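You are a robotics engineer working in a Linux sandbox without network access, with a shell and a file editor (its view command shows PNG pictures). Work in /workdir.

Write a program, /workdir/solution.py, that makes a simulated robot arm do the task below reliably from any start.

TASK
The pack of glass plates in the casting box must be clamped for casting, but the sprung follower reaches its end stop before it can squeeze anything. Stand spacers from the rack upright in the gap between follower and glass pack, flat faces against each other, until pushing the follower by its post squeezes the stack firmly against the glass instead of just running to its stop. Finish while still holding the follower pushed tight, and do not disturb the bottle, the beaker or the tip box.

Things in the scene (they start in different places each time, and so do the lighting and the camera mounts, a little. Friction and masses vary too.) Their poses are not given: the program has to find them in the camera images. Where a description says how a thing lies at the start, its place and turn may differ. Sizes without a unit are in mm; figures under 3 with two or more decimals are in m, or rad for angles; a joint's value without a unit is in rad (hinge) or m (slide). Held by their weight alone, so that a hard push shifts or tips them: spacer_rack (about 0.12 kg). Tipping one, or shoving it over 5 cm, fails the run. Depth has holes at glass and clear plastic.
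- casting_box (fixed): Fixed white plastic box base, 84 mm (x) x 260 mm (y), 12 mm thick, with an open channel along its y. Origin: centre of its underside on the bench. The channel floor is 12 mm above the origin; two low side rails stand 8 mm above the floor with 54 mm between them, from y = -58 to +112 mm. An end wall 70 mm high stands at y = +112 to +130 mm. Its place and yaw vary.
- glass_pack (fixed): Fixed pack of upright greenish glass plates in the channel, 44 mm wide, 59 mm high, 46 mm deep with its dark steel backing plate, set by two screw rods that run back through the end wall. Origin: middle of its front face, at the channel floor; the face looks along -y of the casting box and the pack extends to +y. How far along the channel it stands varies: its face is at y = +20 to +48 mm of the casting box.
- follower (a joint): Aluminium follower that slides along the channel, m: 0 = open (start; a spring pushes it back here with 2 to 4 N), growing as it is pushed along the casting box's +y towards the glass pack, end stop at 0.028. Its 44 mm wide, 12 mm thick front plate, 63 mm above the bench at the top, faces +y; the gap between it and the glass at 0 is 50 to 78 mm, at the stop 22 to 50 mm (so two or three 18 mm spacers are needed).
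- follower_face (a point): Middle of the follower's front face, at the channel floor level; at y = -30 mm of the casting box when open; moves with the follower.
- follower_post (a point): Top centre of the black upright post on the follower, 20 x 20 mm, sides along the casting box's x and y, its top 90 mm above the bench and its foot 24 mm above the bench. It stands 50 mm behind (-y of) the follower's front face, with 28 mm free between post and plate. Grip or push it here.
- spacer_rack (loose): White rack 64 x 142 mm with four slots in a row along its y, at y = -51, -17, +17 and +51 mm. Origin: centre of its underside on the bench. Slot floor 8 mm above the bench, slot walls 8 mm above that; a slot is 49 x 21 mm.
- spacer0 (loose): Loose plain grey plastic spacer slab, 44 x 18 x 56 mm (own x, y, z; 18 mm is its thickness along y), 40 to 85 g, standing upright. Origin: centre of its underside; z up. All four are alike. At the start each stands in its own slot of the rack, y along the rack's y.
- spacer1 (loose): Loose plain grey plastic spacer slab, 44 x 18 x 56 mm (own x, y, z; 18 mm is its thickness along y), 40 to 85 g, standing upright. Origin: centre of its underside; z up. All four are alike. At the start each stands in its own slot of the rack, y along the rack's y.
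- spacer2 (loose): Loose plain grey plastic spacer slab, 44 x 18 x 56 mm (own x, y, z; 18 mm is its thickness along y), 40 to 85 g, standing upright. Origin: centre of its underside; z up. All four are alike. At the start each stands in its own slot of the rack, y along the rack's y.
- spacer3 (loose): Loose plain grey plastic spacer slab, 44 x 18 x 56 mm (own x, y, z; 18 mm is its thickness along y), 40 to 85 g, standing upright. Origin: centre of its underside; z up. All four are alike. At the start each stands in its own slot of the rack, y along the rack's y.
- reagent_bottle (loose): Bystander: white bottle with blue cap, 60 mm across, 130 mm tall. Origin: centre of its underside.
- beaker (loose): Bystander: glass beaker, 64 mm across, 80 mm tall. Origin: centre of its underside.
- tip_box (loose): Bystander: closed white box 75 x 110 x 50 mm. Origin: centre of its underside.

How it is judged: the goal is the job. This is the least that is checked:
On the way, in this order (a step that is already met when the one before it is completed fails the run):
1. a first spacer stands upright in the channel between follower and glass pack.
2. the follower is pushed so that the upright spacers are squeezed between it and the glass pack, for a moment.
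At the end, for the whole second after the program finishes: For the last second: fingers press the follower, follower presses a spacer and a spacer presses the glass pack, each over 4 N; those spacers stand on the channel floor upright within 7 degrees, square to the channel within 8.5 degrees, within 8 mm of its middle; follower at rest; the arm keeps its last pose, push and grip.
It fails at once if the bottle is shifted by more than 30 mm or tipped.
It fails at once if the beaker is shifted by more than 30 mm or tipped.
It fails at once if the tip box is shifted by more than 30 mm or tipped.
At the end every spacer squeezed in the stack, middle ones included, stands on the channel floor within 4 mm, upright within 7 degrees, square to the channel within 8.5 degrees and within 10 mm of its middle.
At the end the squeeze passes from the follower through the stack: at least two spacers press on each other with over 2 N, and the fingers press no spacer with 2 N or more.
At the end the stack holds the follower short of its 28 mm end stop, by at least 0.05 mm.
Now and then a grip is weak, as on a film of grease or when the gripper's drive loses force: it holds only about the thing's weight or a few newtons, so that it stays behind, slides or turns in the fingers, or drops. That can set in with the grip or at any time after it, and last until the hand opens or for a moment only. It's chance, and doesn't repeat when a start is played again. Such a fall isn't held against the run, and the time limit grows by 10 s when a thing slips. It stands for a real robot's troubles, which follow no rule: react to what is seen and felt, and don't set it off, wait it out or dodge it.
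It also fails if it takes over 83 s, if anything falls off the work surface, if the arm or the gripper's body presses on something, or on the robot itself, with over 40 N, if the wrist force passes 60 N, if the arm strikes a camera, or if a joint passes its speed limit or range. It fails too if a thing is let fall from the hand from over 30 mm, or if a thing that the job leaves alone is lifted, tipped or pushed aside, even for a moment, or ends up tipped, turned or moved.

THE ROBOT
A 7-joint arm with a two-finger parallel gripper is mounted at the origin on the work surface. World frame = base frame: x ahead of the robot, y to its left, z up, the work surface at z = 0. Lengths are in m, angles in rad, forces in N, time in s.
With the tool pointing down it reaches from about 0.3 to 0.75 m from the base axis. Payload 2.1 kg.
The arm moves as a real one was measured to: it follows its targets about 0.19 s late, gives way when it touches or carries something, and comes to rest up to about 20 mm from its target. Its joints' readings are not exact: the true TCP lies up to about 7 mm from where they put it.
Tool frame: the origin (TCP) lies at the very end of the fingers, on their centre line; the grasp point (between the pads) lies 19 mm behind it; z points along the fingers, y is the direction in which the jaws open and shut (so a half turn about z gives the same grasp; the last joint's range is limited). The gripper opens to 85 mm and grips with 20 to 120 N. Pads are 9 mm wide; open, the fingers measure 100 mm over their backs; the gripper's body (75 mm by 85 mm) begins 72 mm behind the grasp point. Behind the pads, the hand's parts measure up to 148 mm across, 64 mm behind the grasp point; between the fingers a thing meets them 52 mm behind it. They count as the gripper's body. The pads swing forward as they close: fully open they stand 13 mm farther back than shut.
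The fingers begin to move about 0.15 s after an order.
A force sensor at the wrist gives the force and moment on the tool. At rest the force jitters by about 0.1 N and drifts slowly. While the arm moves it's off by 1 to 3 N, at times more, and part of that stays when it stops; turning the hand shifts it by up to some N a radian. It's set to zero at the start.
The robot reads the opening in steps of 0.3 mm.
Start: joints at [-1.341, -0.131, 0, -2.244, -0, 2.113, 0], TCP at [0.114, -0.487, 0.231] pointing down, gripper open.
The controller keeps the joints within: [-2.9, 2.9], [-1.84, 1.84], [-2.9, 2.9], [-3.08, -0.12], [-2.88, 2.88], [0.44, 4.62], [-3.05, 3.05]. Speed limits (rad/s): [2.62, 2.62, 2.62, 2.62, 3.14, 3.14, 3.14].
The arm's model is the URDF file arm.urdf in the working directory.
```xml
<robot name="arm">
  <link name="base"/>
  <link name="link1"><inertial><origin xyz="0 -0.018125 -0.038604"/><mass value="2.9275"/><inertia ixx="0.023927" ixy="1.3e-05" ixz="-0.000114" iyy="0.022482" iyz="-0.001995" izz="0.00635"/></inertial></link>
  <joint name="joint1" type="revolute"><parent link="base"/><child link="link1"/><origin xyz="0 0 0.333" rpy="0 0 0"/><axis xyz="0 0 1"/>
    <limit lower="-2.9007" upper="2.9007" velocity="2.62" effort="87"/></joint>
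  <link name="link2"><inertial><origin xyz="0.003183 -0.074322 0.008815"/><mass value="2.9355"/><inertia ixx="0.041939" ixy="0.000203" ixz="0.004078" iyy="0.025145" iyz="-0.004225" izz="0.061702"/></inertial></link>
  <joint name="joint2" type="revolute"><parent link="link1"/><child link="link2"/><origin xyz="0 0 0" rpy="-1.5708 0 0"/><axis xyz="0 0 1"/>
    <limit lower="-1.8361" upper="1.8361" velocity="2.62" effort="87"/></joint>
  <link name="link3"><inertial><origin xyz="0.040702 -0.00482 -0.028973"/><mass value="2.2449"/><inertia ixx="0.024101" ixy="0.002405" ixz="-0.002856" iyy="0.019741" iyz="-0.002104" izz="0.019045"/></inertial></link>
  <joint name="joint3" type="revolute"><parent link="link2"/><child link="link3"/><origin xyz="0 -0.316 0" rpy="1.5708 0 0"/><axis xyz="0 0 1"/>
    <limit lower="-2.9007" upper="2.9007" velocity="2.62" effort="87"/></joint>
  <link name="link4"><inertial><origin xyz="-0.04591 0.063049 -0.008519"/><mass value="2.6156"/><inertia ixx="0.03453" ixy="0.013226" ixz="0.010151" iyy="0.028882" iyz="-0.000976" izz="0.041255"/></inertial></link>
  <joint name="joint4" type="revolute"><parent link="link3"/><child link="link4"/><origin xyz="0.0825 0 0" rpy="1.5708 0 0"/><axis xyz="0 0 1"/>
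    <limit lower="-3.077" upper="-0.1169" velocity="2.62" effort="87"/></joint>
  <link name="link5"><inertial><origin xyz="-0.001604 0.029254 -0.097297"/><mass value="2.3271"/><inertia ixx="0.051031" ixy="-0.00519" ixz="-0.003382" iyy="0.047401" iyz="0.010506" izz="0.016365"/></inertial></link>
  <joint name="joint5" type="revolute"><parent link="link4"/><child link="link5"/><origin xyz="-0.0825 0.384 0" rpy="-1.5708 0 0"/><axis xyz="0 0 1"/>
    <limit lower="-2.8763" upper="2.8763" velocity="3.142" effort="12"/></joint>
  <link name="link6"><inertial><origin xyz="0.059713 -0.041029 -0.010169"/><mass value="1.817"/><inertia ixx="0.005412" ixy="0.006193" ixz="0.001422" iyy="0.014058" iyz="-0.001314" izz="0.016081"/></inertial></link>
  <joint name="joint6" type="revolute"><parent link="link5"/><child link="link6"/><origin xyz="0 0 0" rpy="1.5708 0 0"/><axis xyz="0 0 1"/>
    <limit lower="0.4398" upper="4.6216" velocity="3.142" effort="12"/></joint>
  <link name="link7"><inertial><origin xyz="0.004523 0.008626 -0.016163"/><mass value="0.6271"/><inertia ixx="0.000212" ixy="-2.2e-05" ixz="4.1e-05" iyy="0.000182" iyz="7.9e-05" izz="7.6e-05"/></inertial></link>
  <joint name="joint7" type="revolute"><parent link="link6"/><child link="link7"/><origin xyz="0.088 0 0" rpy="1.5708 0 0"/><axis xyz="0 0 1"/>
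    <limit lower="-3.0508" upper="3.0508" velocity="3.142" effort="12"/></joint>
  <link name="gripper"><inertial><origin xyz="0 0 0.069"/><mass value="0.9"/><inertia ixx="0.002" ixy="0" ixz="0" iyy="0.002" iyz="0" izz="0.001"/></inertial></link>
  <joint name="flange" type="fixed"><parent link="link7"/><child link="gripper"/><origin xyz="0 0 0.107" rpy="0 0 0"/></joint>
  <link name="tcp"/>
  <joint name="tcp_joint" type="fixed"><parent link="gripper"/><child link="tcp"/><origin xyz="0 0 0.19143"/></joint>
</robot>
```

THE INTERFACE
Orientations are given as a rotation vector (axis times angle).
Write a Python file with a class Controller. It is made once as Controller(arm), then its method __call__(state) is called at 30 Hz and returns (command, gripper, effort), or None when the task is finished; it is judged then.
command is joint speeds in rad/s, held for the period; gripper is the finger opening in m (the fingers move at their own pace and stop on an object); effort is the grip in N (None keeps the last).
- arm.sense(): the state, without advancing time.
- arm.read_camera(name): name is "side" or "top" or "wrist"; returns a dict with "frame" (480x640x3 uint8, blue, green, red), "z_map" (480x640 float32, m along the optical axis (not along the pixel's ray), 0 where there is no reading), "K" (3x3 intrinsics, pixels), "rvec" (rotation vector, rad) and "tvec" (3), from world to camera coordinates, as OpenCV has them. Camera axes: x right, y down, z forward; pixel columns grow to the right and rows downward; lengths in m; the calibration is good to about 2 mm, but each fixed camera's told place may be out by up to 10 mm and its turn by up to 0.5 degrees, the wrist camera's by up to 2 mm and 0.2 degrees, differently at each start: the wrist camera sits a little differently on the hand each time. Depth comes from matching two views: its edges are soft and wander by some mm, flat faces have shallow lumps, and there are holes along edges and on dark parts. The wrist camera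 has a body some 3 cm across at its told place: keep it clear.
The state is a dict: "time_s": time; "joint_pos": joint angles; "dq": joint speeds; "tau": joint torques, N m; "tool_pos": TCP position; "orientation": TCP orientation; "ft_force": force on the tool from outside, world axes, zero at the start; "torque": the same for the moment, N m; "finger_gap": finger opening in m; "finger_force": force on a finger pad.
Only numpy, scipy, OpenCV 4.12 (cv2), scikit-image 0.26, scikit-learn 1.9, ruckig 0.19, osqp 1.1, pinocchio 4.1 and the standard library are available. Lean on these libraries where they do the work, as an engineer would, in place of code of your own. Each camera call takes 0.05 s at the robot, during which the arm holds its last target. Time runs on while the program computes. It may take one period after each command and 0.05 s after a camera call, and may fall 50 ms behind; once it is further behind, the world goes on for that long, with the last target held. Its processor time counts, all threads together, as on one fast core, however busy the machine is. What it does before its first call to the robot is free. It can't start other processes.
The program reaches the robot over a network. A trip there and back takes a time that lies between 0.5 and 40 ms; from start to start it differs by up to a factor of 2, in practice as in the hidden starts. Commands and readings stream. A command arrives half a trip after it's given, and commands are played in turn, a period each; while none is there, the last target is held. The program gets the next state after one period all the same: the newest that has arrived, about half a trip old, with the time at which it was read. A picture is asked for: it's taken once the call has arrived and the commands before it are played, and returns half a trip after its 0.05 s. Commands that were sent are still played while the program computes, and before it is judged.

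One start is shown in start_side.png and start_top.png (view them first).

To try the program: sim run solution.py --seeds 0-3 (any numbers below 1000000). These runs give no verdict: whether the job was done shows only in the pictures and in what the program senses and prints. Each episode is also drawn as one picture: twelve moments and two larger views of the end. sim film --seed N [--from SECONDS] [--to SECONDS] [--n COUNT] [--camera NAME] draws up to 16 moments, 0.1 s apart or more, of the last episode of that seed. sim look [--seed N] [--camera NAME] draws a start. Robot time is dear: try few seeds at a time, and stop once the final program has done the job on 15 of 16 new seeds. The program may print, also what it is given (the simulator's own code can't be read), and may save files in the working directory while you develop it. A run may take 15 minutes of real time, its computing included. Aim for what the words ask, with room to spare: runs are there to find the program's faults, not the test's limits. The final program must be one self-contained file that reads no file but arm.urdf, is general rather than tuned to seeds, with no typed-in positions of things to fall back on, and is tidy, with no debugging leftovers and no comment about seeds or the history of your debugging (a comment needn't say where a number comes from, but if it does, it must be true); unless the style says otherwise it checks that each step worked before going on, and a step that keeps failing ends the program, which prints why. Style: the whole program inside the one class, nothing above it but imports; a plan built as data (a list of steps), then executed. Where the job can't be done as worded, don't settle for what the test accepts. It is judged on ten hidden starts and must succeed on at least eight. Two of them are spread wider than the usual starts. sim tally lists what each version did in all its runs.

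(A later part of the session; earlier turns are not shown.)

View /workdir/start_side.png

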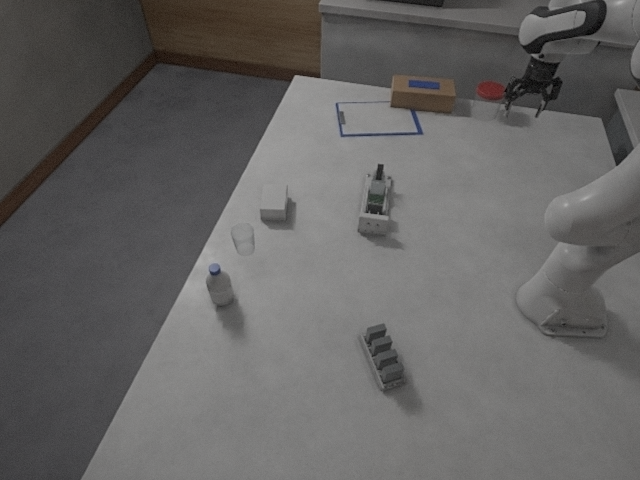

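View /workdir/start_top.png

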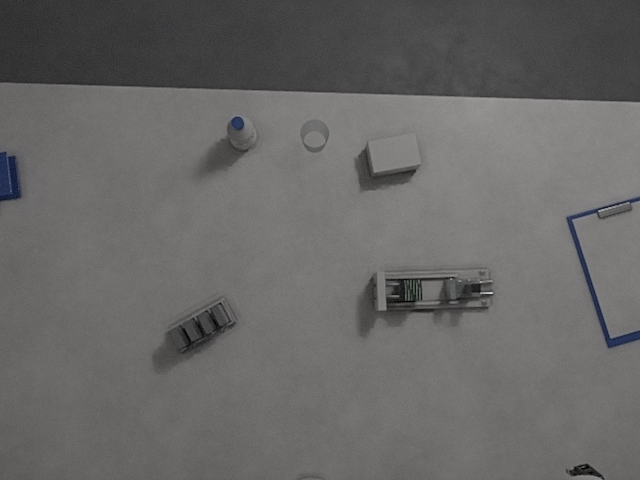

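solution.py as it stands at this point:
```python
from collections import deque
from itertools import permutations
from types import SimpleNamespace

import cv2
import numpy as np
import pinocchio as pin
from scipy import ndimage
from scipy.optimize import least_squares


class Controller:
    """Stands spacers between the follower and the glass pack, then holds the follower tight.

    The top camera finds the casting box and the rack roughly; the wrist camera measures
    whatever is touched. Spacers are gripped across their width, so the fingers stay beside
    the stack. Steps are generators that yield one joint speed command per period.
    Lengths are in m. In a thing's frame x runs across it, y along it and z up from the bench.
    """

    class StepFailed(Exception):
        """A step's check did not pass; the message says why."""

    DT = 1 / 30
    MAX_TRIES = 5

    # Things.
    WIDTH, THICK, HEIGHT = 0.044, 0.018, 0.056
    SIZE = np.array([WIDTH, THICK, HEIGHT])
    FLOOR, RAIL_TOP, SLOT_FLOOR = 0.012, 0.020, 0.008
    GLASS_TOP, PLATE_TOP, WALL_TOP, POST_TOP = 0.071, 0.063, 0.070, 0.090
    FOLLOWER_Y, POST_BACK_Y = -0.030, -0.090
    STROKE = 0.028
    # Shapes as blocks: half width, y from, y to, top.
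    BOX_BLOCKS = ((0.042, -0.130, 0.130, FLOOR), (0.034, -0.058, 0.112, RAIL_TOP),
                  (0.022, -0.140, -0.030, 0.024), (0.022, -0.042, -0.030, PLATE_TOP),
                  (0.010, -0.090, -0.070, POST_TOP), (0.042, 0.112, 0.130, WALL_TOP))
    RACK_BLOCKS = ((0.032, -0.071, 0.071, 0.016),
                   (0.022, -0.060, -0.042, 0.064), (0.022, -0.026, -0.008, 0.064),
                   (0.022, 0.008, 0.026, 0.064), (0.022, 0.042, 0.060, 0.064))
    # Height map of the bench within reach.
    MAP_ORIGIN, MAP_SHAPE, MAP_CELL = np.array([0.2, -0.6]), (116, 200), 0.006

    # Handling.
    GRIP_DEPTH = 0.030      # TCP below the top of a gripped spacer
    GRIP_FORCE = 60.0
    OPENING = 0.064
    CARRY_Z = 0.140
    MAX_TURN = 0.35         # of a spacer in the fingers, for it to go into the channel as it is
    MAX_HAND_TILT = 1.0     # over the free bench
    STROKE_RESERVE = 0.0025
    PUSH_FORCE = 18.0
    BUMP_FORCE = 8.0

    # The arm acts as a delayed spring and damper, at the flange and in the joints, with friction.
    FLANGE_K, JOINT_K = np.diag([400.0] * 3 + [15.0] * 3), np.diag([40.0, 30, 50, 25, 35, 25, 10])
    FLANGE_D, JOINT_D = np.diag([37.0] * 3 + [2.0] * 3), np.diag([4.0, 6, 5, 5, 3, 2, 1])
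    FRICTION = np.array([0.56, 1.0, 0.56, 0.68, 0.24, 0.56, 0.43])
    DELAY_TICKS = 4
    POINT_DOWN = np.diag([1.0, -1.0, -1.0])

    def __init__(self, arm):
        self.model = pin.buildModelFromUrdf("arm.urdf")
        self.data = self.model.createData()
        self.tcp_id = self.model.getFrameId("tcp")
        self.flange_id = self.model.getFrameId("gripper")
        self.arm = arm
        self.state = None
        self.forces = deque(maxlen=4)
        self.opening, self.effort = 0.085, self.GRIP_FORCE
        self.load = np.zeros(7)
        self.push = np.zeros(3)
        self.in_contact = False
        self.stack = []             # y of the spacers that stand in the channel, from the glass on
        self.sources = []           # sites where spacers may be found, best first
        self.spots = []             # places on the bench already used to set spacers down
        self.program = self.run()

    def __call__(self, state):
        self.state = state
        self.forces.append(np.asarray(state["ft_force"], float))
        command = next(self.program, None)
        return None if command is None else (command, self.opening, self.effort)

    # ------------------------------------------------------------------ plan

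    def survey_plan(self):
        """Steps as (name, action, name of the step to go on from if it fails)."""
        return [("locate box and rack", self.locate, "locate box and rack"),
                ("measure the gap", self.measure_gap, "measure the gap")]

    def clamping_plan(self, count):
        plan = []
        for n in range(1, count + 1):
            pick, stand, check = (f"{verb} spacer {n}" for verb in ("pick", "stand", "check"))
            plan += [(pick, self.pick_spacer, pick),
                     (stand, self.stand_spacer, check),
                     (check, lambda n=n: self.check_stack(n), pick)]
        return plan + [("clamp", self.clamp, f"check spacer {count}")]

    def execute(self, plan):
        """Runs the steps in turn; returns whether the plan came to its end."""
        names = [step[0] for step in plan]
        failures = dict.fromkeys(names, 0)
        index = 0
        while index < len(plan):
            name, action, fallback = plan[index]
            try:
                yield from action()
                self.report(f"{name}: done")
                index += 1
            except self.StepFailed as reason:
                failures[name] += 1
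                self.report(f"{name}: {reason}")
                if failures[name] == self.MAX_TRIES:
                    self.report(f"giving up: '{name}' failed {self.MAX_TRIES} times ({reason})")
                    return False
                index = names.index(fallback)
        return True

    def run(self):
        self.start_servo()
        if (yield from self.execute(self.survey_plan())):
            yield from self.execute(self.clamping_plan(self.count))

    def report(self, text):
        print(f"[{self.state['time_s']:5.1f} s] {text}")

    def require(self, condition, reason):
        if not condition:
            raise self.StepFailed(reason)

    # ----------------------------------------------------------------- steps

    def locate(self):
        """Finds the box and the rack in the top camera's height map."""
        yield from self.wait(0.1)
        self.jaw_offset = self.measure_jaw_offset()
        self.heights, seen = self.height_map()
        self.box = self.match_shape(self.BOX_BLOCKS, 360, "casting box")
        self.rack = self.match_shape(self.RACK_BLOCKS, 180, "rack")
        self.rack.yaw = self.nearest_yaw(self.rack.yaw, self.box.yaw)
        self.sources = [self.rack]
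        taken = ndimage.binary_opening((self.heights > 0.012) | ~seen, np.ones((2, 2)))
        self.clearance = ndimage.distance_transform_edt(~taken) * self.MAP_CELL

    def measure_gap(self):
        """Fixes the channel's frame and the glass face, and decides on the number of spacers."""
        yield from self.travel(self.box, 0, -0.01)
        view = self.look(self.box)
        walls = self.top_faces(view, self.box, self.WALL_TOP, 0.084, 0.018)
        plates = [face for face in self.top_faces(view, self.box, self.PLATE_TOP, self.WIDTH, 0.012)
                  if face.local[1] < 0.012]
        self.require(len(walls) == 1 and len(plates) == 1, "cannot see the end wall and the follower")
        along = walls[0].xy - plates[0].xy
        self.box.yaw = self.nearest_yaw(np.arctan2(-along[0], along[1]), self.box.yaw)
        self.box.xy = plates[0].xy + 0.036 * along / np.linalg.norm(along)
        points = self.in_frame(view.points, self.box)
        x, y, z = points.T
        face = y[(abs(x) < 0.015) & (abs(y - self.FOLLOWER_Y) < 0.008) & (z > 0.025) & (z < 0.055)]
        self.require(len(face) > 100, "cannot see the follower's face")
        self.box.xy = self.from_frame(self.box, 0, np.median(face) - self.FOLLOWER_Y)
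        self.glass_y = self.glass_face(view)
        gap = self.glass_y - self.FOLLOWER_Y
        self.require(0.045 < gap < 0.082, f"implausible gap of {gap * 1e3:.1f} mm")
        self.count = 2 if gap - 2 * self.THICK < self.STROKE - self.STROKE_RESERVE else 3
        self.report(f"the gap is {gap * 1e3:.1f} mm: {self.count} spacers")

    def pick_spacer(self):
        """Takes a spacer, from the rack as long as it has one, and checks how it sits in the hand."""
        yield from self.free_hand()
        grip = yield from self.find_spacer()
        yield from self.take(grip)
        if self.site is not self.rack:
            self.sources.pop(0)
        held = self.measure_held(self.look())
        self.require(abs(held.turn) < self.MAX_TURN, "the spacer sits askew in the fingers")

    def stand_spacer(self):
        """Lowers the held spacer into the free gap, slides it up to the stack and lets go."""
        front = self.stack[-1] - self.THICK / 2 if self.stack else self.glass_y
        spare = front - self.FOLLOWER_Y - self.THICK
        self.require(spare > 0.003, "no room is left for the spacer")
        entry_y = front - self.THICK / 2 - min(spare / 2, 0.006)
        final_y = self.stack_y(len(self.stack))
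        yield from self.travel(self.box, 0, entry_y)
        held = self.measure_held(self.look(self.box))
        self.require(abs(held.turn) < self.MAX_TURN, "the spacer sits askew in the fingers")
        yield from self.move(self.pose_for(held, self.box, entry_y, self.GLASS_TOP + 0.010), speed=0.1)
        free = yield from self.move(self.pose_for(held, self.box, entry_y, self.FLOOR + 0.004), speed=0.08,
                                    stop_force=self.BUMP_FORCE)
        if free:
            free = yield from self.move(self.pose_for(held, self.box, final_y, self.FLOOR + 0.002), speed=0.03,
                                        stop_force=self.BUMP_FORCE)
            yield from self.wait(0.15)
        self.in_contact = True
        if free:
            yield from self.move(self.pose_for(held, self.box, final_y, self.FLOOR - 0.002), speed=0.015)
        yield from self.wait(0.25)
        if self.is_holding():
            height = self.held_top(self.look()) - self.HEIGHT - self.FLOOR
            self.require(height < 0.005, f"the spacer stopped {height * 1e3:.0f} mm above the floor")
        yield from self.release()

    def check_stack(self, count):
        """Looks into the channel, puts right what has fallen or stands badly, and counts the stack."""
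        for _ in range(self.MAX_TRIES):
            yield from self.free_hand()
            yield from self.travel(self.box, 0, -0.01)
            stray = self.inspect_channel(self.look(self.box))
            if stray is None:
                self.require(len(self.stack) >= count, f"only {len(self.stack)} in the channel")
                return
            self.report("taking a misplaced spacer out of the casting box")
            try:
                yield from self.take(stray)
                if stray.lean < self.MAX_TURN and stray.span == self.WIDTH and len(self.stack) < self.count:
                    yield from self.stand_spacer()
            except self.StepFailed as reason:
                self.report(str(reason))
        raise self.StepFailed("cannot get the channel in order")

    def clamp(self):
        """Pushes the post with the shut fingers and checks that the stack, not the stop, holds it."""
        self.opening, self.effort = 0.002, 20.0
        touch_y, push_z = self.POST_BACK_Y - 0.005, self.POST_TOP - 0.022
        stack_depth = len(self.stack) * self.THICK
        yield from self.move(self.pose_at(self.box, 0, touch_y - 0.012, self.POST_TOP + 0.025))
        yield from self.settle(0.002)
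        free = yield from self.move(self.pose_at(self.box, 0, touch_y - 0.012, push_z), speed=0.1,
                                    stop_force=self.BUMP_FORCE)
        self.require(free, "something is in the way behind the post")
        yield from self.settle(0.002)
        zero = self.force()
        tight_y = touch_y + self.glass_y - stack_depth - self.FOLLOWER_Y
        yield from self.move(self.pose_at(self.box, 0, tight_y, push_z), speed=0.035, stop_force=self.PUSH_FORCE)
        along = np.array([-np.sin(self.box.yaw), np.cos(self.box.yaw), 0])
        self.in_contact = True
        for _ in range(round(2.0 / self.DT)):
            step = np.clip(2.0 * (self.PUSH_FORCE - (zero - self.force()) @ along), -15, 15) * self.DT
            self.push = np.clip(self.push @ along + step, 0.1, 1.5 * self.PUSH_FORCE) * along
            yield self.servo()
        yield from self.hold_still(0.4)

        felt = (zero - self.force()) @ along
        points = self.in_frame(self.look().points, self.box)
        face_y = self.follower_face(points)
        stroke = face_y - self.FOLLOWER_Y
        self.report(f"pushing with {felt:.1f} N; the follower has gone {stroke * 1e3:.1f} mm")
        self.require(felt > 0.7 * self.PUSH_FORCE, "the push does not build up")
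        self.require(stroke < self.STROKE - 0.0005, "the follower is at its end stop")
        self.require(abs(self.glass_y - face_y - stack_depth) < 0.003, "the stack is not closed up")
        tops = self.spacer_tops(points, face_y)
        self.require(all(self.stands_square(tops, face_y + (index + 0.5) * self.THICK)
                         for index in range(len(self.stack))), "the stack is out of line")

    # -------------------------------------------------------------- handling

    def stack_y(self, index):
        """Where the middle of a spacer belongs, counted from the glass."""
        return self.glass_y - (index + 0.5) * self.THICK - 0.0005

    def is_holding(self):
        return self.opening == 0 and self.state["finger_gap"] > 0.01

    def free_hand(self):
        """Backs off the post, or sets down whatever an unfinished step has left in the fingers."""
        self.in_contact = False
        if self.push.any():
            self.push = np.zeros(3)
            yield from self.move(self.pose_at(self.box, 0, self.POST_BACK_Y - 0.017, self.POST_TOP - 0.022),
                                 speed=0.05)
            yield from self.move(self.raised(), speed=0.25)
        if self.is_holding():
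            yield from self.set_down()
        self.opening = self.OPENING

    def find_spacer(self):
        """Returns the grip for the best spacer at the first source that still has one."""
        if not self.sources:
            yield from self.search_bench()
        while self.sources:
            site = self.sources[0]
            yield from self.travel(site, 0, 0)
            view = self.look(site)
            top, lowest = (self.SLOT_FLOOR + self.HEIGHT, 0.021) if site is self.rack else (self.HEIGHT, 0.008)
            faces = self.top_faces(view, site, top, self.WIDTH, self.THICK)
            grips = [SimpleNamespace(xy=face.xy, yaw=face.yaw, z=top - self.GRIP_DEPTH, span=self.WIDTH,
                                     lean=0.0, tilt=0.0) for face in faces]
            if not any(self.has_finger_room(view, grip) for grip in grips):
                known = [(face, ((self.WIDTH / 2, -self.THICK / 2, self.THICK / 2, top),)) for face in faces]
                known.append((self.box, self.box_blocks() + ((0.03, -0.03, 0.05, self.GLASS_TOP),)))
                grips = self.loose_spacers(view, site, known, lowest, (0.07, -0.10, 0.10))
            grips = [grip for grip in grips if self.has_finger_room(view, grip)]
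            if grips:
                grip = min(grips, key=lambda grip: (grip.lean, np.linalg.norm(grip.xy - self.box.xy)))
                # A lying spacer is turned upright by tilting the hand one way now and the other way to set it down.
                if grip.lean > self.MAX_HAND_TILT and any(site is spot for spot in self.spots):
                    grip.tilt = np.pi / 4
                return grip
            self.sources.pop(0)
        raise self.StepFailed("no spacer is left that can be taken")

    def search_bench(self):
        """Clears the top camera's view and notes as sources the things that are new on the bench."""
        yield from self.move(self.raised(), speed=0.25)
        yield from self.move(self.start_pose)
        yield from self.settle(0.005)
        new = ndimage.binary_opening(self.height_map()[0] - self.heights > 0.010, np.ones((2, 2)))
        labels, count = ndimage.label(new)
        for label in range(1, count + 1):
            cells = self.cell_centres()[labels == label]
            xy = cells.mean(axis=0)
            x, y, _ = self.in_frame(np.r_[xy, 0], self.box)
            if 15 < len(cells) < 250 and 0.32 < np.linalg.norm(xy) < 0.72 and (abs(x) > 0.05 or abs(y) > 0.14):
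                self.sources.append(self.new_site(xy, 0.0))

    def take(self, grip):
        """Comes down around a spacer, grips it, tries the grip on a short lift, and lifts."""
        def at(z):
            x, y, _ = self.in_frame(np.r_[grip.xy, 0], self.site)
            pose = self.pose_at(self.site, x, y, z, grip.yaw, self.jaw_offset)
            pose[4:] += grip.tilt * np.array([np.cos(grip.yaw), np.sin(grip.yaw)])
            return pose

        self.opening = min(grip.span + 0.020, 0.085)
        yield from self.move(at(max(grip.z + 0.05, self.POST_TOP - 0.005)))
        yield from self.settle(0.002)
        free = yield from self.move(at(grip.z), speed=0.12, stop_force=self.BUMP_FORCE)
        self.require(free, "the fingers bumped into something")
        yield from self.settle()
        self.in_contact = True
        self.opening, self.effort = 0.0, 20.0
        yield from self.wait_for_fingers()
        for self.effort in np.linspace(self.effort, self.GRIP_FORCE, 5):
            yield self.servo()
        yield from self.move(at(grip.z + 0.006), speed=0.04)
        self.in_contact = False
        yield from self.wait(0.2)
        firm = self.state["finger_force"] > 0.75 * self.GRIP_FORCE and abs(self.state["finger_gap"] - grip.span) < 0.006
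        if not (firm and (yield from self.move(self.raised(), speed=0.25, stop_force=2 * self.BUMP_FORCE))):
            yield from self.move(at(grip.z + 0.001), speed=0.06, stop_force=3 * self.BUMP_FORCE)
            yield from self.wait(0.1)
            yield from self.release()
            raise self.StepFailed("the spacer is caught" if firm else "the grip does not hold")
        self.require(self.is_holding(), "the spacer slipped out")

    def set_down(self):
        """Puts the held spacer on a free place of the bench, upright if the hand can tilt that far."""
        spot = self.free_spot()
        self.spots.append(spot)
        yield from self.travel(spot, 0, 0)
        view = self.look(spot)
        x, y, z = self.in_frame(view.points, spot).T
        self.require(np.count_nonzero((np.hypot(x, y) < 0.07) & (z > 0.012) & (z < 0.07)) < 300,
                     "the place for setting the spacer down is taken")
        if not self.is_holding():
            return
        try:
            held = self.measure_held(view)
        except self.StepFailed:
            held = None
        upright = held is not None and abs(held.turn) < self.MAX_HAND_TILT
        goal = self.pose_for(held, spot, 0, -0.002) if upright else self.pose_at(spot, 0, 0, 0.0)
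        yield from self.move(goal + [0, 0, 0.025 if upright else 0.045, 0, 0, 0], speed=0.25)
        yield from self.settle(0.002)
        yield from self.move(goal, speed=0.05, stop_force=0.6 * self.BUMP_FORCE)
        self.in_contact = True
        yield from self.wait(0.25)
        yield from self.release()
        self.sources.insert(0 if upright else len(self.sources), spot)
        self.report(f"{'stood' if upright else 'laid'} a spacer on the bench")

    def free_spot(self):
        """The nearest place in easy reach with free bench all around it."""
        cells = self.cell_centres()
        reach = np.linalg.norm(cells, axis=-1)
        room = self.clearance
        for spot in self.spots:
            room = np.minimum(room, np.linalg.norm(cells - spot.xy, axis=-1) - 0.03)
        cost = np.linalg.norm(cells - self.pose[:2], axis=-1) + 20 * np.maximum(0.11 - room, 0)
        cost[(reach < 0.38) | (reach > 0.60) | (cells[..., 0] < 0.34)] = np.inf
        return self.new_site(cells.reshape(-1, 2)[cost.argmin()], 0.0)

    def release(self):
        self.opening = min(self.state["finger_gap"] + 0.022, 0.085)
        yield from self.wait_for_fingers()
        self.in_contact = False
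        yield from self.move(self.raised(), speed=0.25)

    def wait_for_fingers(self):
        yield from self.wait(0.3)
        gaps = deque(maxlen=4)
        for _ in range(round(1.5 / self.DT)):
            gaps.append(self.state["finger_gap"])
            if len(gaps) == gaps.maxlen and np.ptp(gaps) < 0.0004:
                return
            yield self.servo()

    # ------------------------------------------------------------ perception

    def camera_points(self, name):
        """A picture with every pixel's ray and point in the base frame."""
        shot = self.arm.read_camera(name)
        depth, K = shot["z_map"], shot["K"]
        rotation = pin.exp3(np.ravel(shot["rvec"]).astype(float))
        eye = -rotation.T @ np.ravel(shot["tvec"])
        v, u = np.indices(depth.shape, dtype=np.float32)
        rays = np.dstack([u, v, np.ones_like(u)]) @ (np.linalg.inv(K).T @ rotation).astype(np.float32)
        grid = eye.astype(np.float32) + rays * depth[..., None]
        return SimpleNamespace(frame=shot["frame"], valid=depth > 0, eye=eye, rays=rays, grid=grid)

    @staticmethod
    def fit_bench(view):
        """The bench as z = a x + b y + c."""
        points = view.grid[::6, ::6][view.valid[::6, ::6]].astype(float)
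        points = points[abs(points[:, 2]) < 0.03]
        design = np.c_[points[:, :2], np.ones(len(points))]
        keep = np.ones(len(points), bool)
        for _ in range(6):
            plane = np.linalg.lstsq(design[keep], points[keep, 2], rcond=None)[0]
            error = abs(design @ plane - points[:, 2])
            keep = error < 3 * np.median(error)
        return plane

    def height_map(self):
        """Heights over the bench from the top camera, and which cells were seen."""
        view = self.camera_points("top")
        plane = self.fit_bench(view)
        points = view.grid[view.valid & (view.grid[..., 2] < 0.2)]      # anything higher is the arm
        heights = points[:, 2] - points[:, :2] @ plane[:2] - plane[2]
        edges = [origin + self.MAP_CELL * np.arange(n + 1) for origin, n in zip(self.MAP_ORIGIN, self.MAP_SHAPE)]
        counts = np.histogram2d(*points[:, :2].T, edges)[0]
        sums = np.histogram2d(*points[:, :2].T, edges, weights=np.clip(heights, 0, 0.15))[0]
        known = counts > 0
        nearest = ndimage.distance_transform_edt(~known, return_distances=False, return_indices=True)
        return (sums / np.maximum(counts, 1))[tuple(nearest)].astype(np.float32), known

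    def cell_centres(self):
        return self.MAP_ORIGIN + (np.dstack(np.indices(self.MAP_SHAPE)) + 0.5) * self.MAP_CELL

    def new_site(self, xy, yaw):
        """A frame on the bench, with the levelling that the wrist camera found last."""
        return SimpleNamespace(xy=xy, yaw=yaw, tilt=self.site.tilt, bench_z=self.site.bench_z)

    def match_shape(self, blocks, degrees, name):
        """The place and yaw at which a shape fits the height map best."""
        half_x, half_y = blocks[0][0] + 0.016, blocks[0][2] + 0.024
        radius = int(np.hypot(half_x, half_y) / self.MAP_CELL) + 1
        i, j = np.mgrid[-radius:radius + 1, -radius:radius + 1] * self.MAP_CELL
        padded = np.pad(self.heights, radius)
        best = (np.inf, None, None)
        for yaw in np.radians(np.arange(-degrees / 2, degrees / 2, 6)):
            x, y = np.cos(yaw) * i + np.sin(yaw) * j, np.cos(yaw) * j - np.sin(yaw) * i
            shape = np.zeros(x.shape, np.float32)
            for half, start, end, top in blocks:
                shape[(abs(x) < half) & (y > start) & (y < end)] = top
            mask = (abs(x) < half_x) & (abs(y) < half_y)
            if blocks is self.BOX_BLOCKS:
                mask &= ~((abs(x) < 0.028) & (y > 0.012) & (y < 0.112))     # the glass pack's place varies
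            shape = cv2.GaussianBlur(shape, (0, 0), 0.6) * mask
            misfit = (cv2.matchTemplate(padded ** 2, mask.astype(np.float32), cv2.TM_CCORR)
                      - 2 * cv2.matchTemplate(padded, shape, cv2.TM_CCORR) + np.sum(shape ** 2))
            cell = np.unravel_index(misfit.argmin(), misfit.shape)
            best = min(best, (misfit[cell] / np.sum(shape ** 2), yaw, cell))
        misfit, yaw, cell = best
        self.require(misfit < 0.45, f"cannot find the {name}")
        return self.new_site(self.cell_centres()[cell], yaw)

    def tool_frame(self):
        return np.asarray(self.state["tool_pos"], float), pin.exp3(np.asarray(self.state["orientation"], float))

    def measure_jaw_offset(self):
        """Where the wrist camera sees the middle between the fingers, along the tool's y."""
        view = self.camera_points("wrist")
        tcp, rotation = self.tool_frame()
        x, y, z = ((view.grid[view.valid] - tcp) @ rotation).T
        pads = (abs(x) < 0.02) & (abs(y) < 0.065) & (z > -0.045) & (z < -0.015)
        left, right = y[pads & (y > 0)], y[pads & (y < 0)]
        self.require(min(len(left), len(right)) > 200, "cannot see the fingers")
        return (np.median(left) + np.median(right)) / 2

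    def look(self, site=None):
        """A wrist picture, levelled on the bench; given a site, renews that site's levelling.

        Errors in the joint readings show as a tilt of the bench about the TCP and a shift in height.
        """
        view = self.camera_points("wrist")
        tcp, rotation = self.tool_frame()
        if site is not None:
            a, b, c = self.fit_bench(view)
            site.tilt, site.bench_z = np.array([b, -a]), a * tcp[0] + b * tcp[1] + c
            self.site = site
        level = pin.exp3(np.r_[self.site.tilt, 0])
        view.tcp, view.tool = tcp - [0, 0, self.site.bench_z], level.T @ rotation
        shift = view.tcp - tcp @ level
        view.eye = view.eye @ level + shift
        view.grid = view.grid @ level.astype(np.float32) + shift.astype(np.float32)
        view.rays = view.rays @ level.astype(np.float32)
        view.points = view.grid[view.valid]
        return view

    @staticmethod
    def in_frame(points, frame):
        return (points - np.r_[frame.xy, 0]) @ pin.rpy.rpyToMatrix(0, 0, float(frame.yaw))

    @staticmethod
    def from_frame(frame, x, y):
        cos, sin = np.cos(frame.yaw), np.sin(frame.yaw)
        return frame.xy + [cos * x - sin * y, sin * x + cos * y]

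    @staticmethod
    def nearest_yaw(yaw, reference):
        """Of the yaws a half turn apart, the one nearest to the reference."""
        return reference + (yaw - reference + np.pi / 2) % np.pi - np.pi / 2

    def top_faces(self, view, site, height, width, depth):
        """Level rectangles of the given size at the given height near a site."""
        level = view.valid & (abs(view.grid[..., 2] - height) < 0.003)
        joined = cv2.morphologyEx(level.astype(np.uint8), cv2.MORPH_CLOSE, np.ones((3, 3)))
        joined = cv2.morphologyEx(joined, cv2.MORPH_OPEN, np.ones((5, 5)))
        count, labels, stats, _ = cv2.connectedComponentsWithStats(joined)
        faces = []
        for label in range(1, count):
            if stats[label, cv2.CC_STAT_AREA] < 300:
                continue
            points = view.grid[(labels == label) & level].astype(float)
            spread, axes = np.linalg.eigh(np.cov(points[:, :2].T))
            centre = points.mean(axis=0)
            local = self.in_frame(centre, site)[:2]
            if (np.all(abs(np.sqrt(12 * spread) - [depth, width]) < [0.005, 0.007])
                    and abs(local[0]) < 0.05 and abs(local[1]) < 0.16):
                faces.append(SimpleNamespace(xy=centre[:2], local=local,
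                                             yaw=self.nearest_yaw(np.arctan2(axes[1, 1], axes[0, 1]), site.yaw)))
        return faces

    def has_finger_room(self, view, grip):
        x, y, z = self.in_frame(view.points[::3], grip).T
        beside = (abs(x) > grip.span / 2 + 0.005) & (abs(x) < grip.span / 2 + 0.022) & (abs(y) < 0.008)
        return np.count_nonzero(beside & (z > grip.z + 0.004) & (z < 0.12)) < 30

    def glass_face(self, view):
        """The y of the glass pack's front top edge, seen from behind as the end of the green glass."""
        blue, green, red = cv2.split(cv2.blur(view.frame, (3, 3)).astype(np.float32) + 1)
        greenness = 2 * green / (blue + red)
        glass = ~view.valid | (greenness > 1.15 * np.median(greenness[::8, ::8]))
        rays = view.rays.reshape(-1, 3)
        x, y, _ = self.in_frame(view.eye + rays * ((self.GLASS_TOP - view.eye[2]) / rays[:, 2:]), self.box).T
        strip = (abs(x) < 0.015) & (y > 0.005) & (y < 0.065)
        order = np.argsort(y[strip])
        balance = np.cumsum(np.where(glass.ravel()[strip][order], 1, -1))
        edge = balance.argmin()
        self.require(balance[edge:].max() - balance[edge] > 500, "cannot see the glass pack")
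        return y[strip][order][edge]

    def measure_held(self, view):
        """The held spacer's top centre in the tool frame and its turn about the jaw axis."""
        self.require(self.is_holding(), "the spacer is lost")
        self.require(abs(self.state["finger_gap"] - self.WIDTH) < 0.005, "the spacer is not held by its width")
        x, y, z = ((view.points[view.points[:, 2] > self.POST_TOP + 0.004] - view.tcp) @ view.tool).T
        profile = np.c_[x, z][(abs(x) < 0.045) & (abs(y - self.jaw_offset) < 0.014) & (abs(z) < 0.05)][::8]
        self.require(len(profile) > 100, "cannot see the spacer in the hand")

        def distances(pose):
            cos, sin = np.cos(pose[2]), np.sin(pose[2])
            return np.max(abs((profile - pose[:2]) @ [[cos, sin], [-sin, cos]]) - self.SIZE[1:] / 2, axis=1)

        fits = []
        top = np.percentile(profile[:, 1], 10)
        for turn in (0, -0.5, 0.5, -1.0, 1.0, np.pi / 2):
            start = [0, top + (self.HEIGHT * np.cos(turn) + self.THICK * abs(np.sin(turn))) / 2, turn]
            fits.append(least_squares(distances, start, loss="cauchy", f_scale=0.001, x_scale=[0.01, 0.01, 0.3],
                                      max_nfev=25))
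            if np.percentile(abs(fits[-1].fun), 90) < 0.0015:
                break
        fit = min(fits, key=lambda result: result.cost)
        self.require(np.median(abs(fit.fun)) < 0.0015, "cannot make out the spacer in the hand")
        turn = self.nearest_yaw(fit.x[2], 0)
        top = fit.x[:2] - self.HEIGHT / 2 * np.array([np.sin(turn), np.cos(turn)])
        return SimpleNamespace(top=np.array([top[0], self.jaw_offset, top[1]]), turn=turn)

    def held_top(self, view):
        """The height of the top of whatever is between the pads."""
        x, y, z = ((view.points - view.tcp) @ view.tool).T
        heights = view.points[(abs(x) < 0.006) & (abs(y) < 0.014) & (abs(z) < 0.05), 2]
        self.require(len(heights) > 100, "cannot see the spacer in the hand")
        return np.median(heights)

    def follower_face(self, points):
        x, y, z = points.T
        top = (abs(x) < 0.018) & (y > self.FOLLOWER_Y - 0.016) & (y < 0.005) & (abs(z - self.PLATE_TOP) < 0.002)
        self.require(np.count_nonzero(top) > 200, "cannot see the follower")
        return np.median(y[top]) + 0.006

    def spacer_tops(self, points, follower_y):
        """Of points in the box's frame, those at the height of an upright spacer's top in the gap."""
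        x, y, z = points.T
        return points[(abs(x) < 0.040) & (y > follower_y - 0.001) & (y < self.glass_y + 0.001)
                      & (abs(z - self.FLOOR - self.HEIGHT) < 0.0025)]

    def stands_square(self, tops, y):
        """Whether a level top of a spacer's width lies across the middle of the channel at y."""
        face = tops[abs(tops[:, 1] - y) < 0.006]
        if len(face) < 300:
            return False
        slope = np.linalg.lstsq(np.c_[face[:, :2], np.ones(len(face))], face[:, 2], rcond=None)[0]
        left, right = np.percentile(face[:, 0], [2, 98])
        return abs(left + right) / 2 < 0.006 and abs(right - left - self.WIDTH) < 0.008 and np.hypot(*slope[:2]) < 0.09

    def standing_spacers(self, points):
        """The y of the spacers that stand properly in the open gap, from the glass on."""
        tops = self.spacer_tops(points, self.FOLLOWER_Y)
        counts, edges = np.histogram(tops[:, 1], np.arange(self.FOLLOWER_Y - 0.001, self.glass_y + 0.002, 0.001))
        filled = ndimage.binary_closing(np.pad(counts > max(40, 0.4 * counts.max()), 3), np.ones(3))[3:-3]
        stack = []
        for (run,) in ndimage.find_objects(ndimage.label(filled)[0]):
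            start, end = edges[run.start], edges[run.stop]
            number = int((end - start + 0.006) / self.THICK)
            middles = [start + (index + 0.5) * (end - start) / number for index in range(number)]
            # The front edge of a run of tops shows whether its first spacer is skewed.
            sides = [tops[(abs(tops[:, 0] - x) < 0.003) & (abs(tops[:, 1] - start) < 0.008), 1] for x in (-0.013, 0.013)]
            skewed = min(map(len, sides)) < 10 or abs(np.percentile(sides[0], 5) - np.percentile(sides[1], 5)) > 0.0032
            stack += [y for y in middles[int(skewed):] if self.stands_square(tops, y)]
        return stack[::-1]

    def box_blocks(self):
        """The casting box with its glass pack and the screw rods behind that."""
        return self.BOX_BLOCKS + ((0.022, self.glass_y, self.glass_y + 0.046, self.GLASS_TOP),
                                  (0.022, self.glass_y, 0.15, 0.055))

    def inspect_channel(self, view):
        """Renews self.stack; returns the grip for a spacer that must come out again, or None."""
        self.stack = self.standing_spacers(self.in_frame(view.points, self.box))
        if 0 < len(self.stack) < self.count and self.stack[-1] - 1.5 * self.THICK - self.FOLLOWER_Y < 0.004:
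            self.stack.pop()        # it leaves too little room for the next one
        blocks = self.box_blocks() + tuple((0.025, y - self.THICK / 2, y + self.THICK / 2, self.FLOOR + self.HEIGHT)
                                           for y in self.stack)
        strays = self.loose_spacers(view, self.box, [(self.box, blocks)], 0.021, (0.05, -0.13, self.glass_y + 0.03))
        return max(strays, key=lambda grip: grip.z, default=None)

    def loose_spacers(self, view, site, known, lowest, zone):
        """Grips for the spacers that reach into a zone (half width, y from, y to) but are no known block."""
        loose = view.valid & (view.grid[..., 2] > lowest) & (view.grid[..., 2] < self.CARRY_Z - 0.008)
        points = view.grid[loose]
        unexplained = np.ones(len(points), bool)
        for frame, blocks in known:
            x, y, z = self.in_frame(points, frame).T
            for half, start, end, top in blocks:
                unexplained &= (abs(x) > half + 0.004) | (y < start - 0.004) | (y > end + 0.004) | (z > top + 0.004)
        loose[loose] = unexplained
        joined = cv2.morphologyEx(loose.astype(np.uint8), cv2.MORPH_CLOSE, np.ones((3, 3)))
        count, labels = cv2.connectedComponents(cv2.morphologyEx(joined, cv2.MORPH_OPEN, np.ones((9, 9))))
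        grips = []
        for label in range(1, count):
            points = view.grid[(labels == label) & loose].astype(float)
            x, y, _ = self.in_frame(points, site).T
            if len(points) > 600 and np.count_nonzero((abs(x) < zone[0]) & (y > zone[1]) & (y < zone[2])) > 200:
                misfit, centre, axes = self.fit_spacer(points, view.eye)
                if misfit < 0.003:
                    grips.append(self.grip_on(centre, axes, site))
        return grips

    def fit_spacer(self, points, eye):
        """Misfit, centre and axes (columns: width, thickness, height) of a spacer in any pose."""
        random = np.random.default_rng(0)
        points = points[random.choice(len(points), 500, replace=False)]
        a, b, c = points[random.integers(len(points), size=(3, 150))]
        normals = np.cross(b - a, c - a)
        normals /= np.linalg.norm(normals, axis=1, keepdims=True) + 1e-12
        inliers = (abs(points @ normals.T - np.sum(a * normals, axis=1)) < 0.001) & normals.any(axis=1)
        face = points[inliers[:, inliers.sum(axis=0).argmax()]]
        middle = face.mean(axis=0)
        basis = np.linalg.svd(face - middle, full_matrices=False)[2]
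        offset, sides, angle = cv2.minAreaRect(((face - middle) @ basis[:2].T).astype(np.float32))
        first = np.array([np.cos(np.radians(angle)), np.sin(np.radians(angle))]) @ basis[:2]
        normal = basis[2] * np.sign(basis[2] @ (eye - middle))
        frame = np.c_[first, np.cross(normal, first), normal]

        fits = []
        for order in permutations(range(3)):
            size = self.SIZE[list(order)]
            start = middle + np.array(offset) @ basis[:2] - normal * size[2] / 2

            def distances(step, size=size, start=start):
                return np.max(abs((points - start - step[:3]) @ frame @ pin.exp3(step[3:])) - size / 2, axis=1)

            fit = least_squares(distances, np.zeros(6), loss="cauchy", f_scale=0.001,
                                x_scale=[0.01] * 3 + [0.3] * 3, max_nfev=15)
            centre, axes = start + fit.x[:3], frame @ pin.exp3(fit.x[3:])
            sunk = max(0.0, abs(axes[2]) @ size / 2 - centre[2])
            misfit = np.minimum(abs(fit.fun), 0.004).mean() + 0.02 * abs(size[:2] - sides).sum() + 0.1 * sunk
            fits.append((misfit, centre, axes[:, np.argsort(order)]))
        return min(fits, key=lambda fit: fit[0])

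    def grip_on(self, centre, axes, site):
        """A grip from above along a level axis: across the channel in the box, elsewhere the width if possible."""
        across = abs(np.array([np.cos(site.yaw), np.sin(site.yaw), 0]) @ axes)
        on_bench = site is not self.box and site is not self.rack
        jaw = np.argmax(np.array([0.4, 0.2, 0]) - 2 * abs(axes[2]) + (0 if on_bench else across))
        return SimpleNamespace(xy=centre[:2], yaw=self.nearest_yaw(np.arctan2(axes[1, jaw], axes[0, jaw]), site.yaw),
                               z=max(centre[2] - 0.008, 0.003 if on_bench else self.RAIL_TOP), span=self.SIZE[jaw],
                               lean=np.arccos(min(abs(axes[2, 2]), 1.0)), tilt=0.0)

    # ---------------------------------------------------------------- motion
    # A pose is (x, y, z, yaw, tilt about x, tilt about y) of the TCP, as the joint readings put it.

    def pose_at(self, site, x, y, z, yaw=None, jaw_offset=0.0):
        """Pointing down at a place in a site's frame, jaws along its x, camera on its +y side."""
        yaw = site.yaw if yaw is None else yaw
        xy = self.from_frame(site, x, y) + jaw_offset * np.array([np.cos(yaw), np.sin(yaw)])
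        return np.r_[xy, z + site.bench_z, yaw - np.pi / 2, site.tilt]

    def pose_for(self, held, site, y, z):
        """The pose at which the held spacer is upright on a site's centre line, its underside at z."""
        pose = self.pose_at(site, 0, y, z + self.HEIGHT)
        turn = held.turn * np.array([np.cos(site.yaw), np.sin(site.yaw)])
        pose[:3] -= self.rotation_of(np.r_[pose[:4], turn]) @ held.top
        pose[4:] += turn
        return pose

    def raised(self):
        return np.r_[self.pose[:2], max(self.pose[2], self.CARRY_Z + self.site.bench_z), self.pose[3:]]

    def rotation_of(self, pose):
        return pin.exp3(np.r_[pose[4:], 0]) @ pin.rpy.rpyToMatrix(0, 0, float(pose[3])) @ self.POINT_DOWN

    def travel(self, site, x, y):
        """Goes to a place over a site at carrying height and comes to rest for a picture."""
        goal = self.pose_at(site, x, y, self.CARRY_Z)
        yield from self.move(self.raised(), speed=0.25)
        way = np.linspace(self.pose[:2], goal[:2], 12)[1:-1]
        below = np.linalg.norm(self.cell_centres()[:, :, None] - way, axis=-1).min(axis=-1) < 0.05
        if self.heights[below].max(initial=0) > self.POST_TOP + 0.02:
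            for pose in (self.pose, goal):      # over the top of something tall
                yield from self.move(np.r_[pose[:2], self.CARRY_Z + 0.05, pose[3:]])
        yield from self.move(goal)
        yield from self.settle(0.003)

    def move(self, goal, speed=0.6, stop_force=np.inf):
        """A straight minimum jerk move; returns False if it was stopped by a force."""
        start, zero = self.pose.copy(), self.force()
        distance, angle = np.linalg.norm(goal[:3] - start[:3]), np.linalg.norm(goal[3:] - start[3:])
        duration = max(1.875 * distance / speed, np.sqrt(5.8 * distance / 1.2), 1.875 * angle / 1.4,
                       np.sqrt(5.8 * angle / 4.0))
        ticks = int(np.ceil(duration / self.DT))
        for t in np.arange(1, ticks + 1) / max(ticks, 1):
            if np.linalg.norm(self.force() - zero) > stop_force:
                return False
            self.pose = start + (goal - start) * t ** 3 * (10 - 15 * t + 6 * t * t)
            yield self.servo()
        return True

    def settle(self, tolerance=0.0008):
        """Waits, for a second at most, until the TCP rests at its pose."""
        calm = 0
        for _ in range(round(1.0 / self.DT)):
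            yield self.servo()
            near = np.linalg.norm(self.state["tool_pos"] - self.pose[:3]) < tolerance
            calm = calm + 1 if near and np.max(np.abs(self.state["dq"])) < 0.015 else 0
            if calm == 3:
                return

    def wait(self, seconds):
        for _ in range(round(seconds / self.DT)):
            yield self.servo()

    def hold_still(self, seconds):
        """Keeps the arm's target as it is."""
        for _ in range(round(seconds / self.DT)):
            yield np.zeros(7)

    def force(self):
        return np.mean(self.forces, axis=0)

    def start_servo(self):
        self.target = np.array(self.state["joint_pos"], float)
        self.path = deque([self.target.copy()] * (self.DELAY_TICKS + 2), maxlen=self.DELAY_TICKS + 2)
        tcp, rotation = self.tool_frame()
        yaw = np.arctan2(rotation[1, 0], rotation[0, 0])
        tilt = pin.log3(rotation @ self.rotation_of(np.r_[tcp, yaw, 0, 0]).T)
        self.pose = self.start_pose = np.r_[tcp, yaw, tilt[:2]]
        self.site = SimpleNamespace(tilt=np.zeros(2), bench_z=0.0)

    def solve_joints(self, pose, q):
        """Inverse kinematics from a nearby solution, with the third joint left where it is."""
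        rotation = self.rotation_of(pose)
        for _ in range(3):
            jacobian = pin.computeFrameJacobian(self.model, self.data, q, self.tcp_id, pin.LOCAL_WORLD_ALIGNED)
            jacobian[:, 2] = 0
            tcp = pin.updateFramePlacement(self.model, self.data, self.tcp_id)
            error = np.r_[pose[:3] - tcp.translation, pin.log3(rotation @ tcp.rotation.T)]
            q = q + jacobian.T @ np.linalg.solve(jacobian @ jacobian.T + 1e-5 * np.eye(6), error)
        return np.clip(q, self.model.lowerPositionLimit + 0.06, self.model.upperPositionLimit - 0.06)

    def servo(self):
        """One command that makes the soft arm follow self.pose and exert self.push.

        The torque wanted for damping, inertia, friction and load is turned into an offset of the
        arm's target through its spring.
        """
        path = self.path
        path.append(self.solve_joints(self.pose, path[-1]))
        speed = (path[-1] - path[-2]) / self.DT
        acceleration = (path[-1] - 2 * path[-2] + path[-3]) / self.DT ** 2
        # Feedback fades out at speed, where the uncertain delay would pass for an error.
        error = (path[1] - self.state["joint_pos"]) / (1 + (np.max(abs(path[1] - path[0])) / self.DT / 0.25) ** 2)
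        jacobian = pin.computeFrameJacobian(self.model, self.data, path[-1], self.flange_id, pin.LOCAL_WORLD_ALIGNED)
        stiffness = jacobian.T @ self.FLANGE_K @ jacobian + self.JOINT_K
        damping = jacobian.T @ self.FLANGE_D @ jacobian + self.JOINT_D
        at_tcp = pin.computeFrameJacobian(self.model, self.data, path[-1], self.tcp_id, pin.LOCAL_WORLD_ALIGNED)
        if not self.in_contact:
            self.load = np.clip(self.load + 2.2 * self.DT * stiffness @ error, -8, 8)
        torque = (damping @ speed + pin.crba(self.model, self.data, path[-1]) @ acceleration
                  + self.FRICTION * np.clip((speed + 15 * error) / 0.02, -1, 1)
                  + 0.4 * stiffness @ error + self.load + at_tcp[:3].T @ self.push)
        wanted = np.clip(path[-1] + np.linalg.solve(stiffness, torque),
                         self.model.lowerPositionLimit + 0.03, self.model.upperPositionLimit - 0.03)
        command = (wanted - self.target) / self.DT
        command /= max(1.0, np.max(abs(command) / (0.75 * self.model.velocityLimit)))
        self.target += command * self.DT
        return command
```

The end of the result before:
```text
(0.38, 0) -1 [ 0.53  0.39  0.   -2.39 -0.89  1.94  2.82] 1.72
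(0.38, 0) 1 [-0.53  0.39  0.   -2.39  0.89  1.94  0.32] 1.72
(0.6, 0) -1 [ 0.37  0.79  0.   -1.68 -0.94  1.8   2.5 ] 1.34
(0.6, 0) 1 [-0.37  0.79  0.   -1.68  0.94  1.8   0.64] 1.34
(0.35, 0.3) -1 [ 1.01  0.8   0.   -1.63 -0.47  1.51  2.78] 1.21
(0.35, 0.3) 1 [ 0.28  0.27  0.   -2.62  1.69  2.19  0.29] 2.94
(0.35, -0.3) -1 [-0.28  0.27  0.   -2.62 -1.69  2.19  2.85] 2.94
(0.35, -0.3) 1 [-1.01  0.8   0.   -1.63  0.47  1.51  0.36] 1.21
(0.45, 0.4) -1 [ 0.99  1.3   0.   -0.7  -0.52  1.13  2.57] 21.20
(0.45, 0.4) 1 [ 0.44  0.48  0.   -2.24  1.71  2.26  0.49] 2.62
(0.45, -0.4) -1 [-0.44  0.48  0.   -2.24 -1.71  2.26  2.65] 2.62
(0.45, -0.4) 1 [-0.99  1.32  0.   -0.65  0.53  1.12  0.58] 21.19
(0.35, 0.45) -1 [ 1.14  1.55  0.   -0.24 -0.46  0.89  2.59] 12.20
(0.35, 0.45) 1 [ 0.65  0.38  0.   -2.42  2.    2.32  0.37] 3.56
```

```bash
cd /workdir; python3 - <<'E'
s=open('solution.py').read()
i=s.index("    def free_spot");j=s.index("    def release")
s=s[:i]+'''    def free_spot(self):
        """A near place in easy reach with free bench around it, and along y, where a tilted hand leans."""
        cells = self.cell_centres()
        room = self.clearance
        for spot in self.spots + self.sources:
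            room = np.minimum(room, np.linalg.norm(cells - spot.xy, axis=-1) - 0.03)
        lane = ndimage.minimum_filter1d(room, round(0.24 / self.MAP_CELL), axis=1)
        cost = (np.linalg.norm(cells - self.pose[:2], axis=-1)
                + 30 * np.maximum(0.10 - room, 0) + 10 * np.maximum(0.07 - lane, 0))
        cost[(cells[..., 0] < 0.34) | (abs(cells[..., 1]) > 0.24) | (np.linalg.norm(cells, axis=-1) > 0.60)] = np.inf
        return self.new_site(cells.reshape(-1, 2)[cost.argmin()], 0.0)

'''+s[j:]
open('solution.py','w').write(s)
E
cat > dev/inj.py <<'E'

_B2=Controller
class Controller(_B2):
    # events: (carry number, kind, value)
    def INJECT(s,st,r):
        if not hasattr(s,'_n'): s._n=0; s._h=False; s._open=0; s._done=set()
        h=s.is_holding() and st['finger_gap']<.06
        if h and not s._h and s._open==0: s._n+=1
        if s._open==0: s._h=h
        p=st['tool_pos']
        for k,(n,kind,val) in enumerate(EVENTS):
            if k in s._done or n!=s._n or not h: continue
            l=s.in_frame(p,s.box); d=np.hypot(l[0],l[1]-.015)
            if (kind=='z' and d<.04 and p[2]<val) or (kind=='near' and d<val) or (kind=='lift' and p[2]>val) or (kind=='away' and np.linalg.norm(p[:2]-s.rack.xy)>val):
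                s._done.add(k); s._open=8; s.report('   INJECT drop %s'%kind)
        if s._open>0:
            s._open-=1; return r[0],.06,r[2]
        return r
E
mk(){ (cat solution.py dev/wrap.py dev/inj.py; echo "EVENTS=$2") > dev/$1.py; }
mk ia "[(1,'near',.07)]"; mk ib "[(2,'z',.138)]"; mk ic "[(1,'away',.07),(2,'away',.09)]"
sim run dev/ia.py --seeds 2; sim run dev/ib.py --seeds 4; sim run dev/ic.py --seeds 0
```

```text
seed 2: ran (59.93 s, 0.25 s of it while the program computed)
  peaks (forces smoothed over 0.04 s; joint_speed as a share of its limit): {'wrist_N': 17.84, 'joint_speed': 0.62}
  printed:
    [  2.2 s] the gap is 65.8 mm: 3 spacers
    [  9.6 s]    INJECT drop near
    [  9.8 s]    WEAK 0.9 N at z 142
    [ 10.2 s] stand spacer 1: cannot see the spacer in the hand
    [ 11.7 s] check spacer 1: the place for setting the spacer down is taken
    [ 25.4 s]    stack [9.3]
    [ 30.6 s]    WEAK 16.6 N at z 40
    [ 31.2 s]    held [  1.3  -0.9 -27.4] turn 0.00
    [ 33.4 s]    held [  1.1  -0.9 -26.7] turn 0.00
    [ 38.8 s]    stack [9.8, 27.8]
    [ 47.1 s]    WEAK 10.6 N at z 142
    [ 52.5 s]    stack [9.7, 27.3, 45.0]
    [ 58.5 s] pushing with 17.9 N; the follower has gone 12.3 mm
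    [ 58.5 s] clamp: done
    /workdir/data/run_4610_2065.pkl
seed 2 drawn, picture: /workdir/pics/film_13_2.png
1 run
seed 4: ran (50.01 s, 0.23 s of it while the program computed)
  peaks (forces smoothed over 0.04 s; joint_speed as a share of its limit): {'wrist_N': 17.98, 'joint_speed': 0.59}
  printed:
    [  2.1 s] the gap is 75.5 mm: 3 spacers
    [ 16.3 s]    stack [9.0]
    [ 25.3 s]    INJECT drop z
    [ 25.5 s]    WEAK 0.1 N at z 116
    [ 28.5 s]    stack [9.5, 32.5]
    [ 34.6 s]    WEAK 16.6 N at z 140
    [ 36.6 s]    held [  1.2  -0.6 -26.2] turn -0.02
    [ 42.2 s]    stack [9.3, 27.0, 44.6]
    [ 48.5 s] pushing with 18.0 N; the follower has gone 22.4 mm
    [ 48.5 s] clamp: done
    /workdir/data/run_4882_2672.pkl
seed 4 drawn, picture: /workdir/pics/film_14_4.png
1 run
seed 0: stopped at 93.01 s: out of time (93.01 s, 0.2 s of it while the program computed)
  peaks (forces smoothed over 0.04 s; joint_speed as a share of its limit): {'wrist_N': 7.68, 'joint_speed': 0.75}
  printed:
    [  2.2 s] the gap is 73.3 mm: 3 spacers
    [  8.1 s]    WEAK 31.0 N at z 46
    [  9.1 s]    INJECT drop away
    [ 10.7 s] stand spacer 1: the spacer is lost
    [ 11.7 s]    stack []
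    [ 11.7 s] check spacer 1: only 0 in the channel
    [ 18.8 s]    INJECT drop away
    [ 19.0 s]    WEAK 23.4 N at z 143
    [ 20.3 s] stand spacer 1: the spacer is lost
    [ 21.4 s]    stack []
    [ 21.4 s] check spacer 1: only 0 in the channel
    [ 36.2 s]    stack [8.8]
    [ 51.3 s]    stack [9.0, 26.5]
    [ 53.7 s] pick spacer 3: no spacer is left that can be taken
    [ 59.6 s]    fit n 4682 misfit 0.59
    [ 59.6 s]    loose [  1. -11.   9.] yaw -1.56 span 0.044 lean 1.57
    [ 65.6 s]    held [30.1 -1.1 -5.6] turn -1.57
    [ 65.6 s] pick spacer 3: the spacer sits askew in the fingers
    [ 68.2 s]    held [-26.   -1.1  -5. ] turn 1.57
    [ 73.0 s] laid a spacer on the bench
    [ 74.3 s]    fit n 3051 misfit 0.67
    [ 74.3 s]    loose [-2. -9. 22.] yaw 0.97 span 0.018 lean 1.57
    [ 78.9 s]    WEAK 15.9 N at z 62
    [ 79.3 s] pick spacer 3: the spacer is not held by its width
    /workdir/data/run_5658_3145.pkl
    [ 85.5 s] laid a spacer on the bench
    [ 86.8 s]    fit n 4731 misfit 0.68
    [ 86.8 s]    loose [ 1. -4.  9.] yaw -0.28 span 0.044 lean 1.57
    [ 91.9 s]    held [ 20.8  -1.1 -23.5] turn -0.77
    [ 91.9 s] pick spacer 3: the spacer sits askew in the fingers
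seed 0 drawn, picture: /workdir/pics/film_15_0.png
1 run
```

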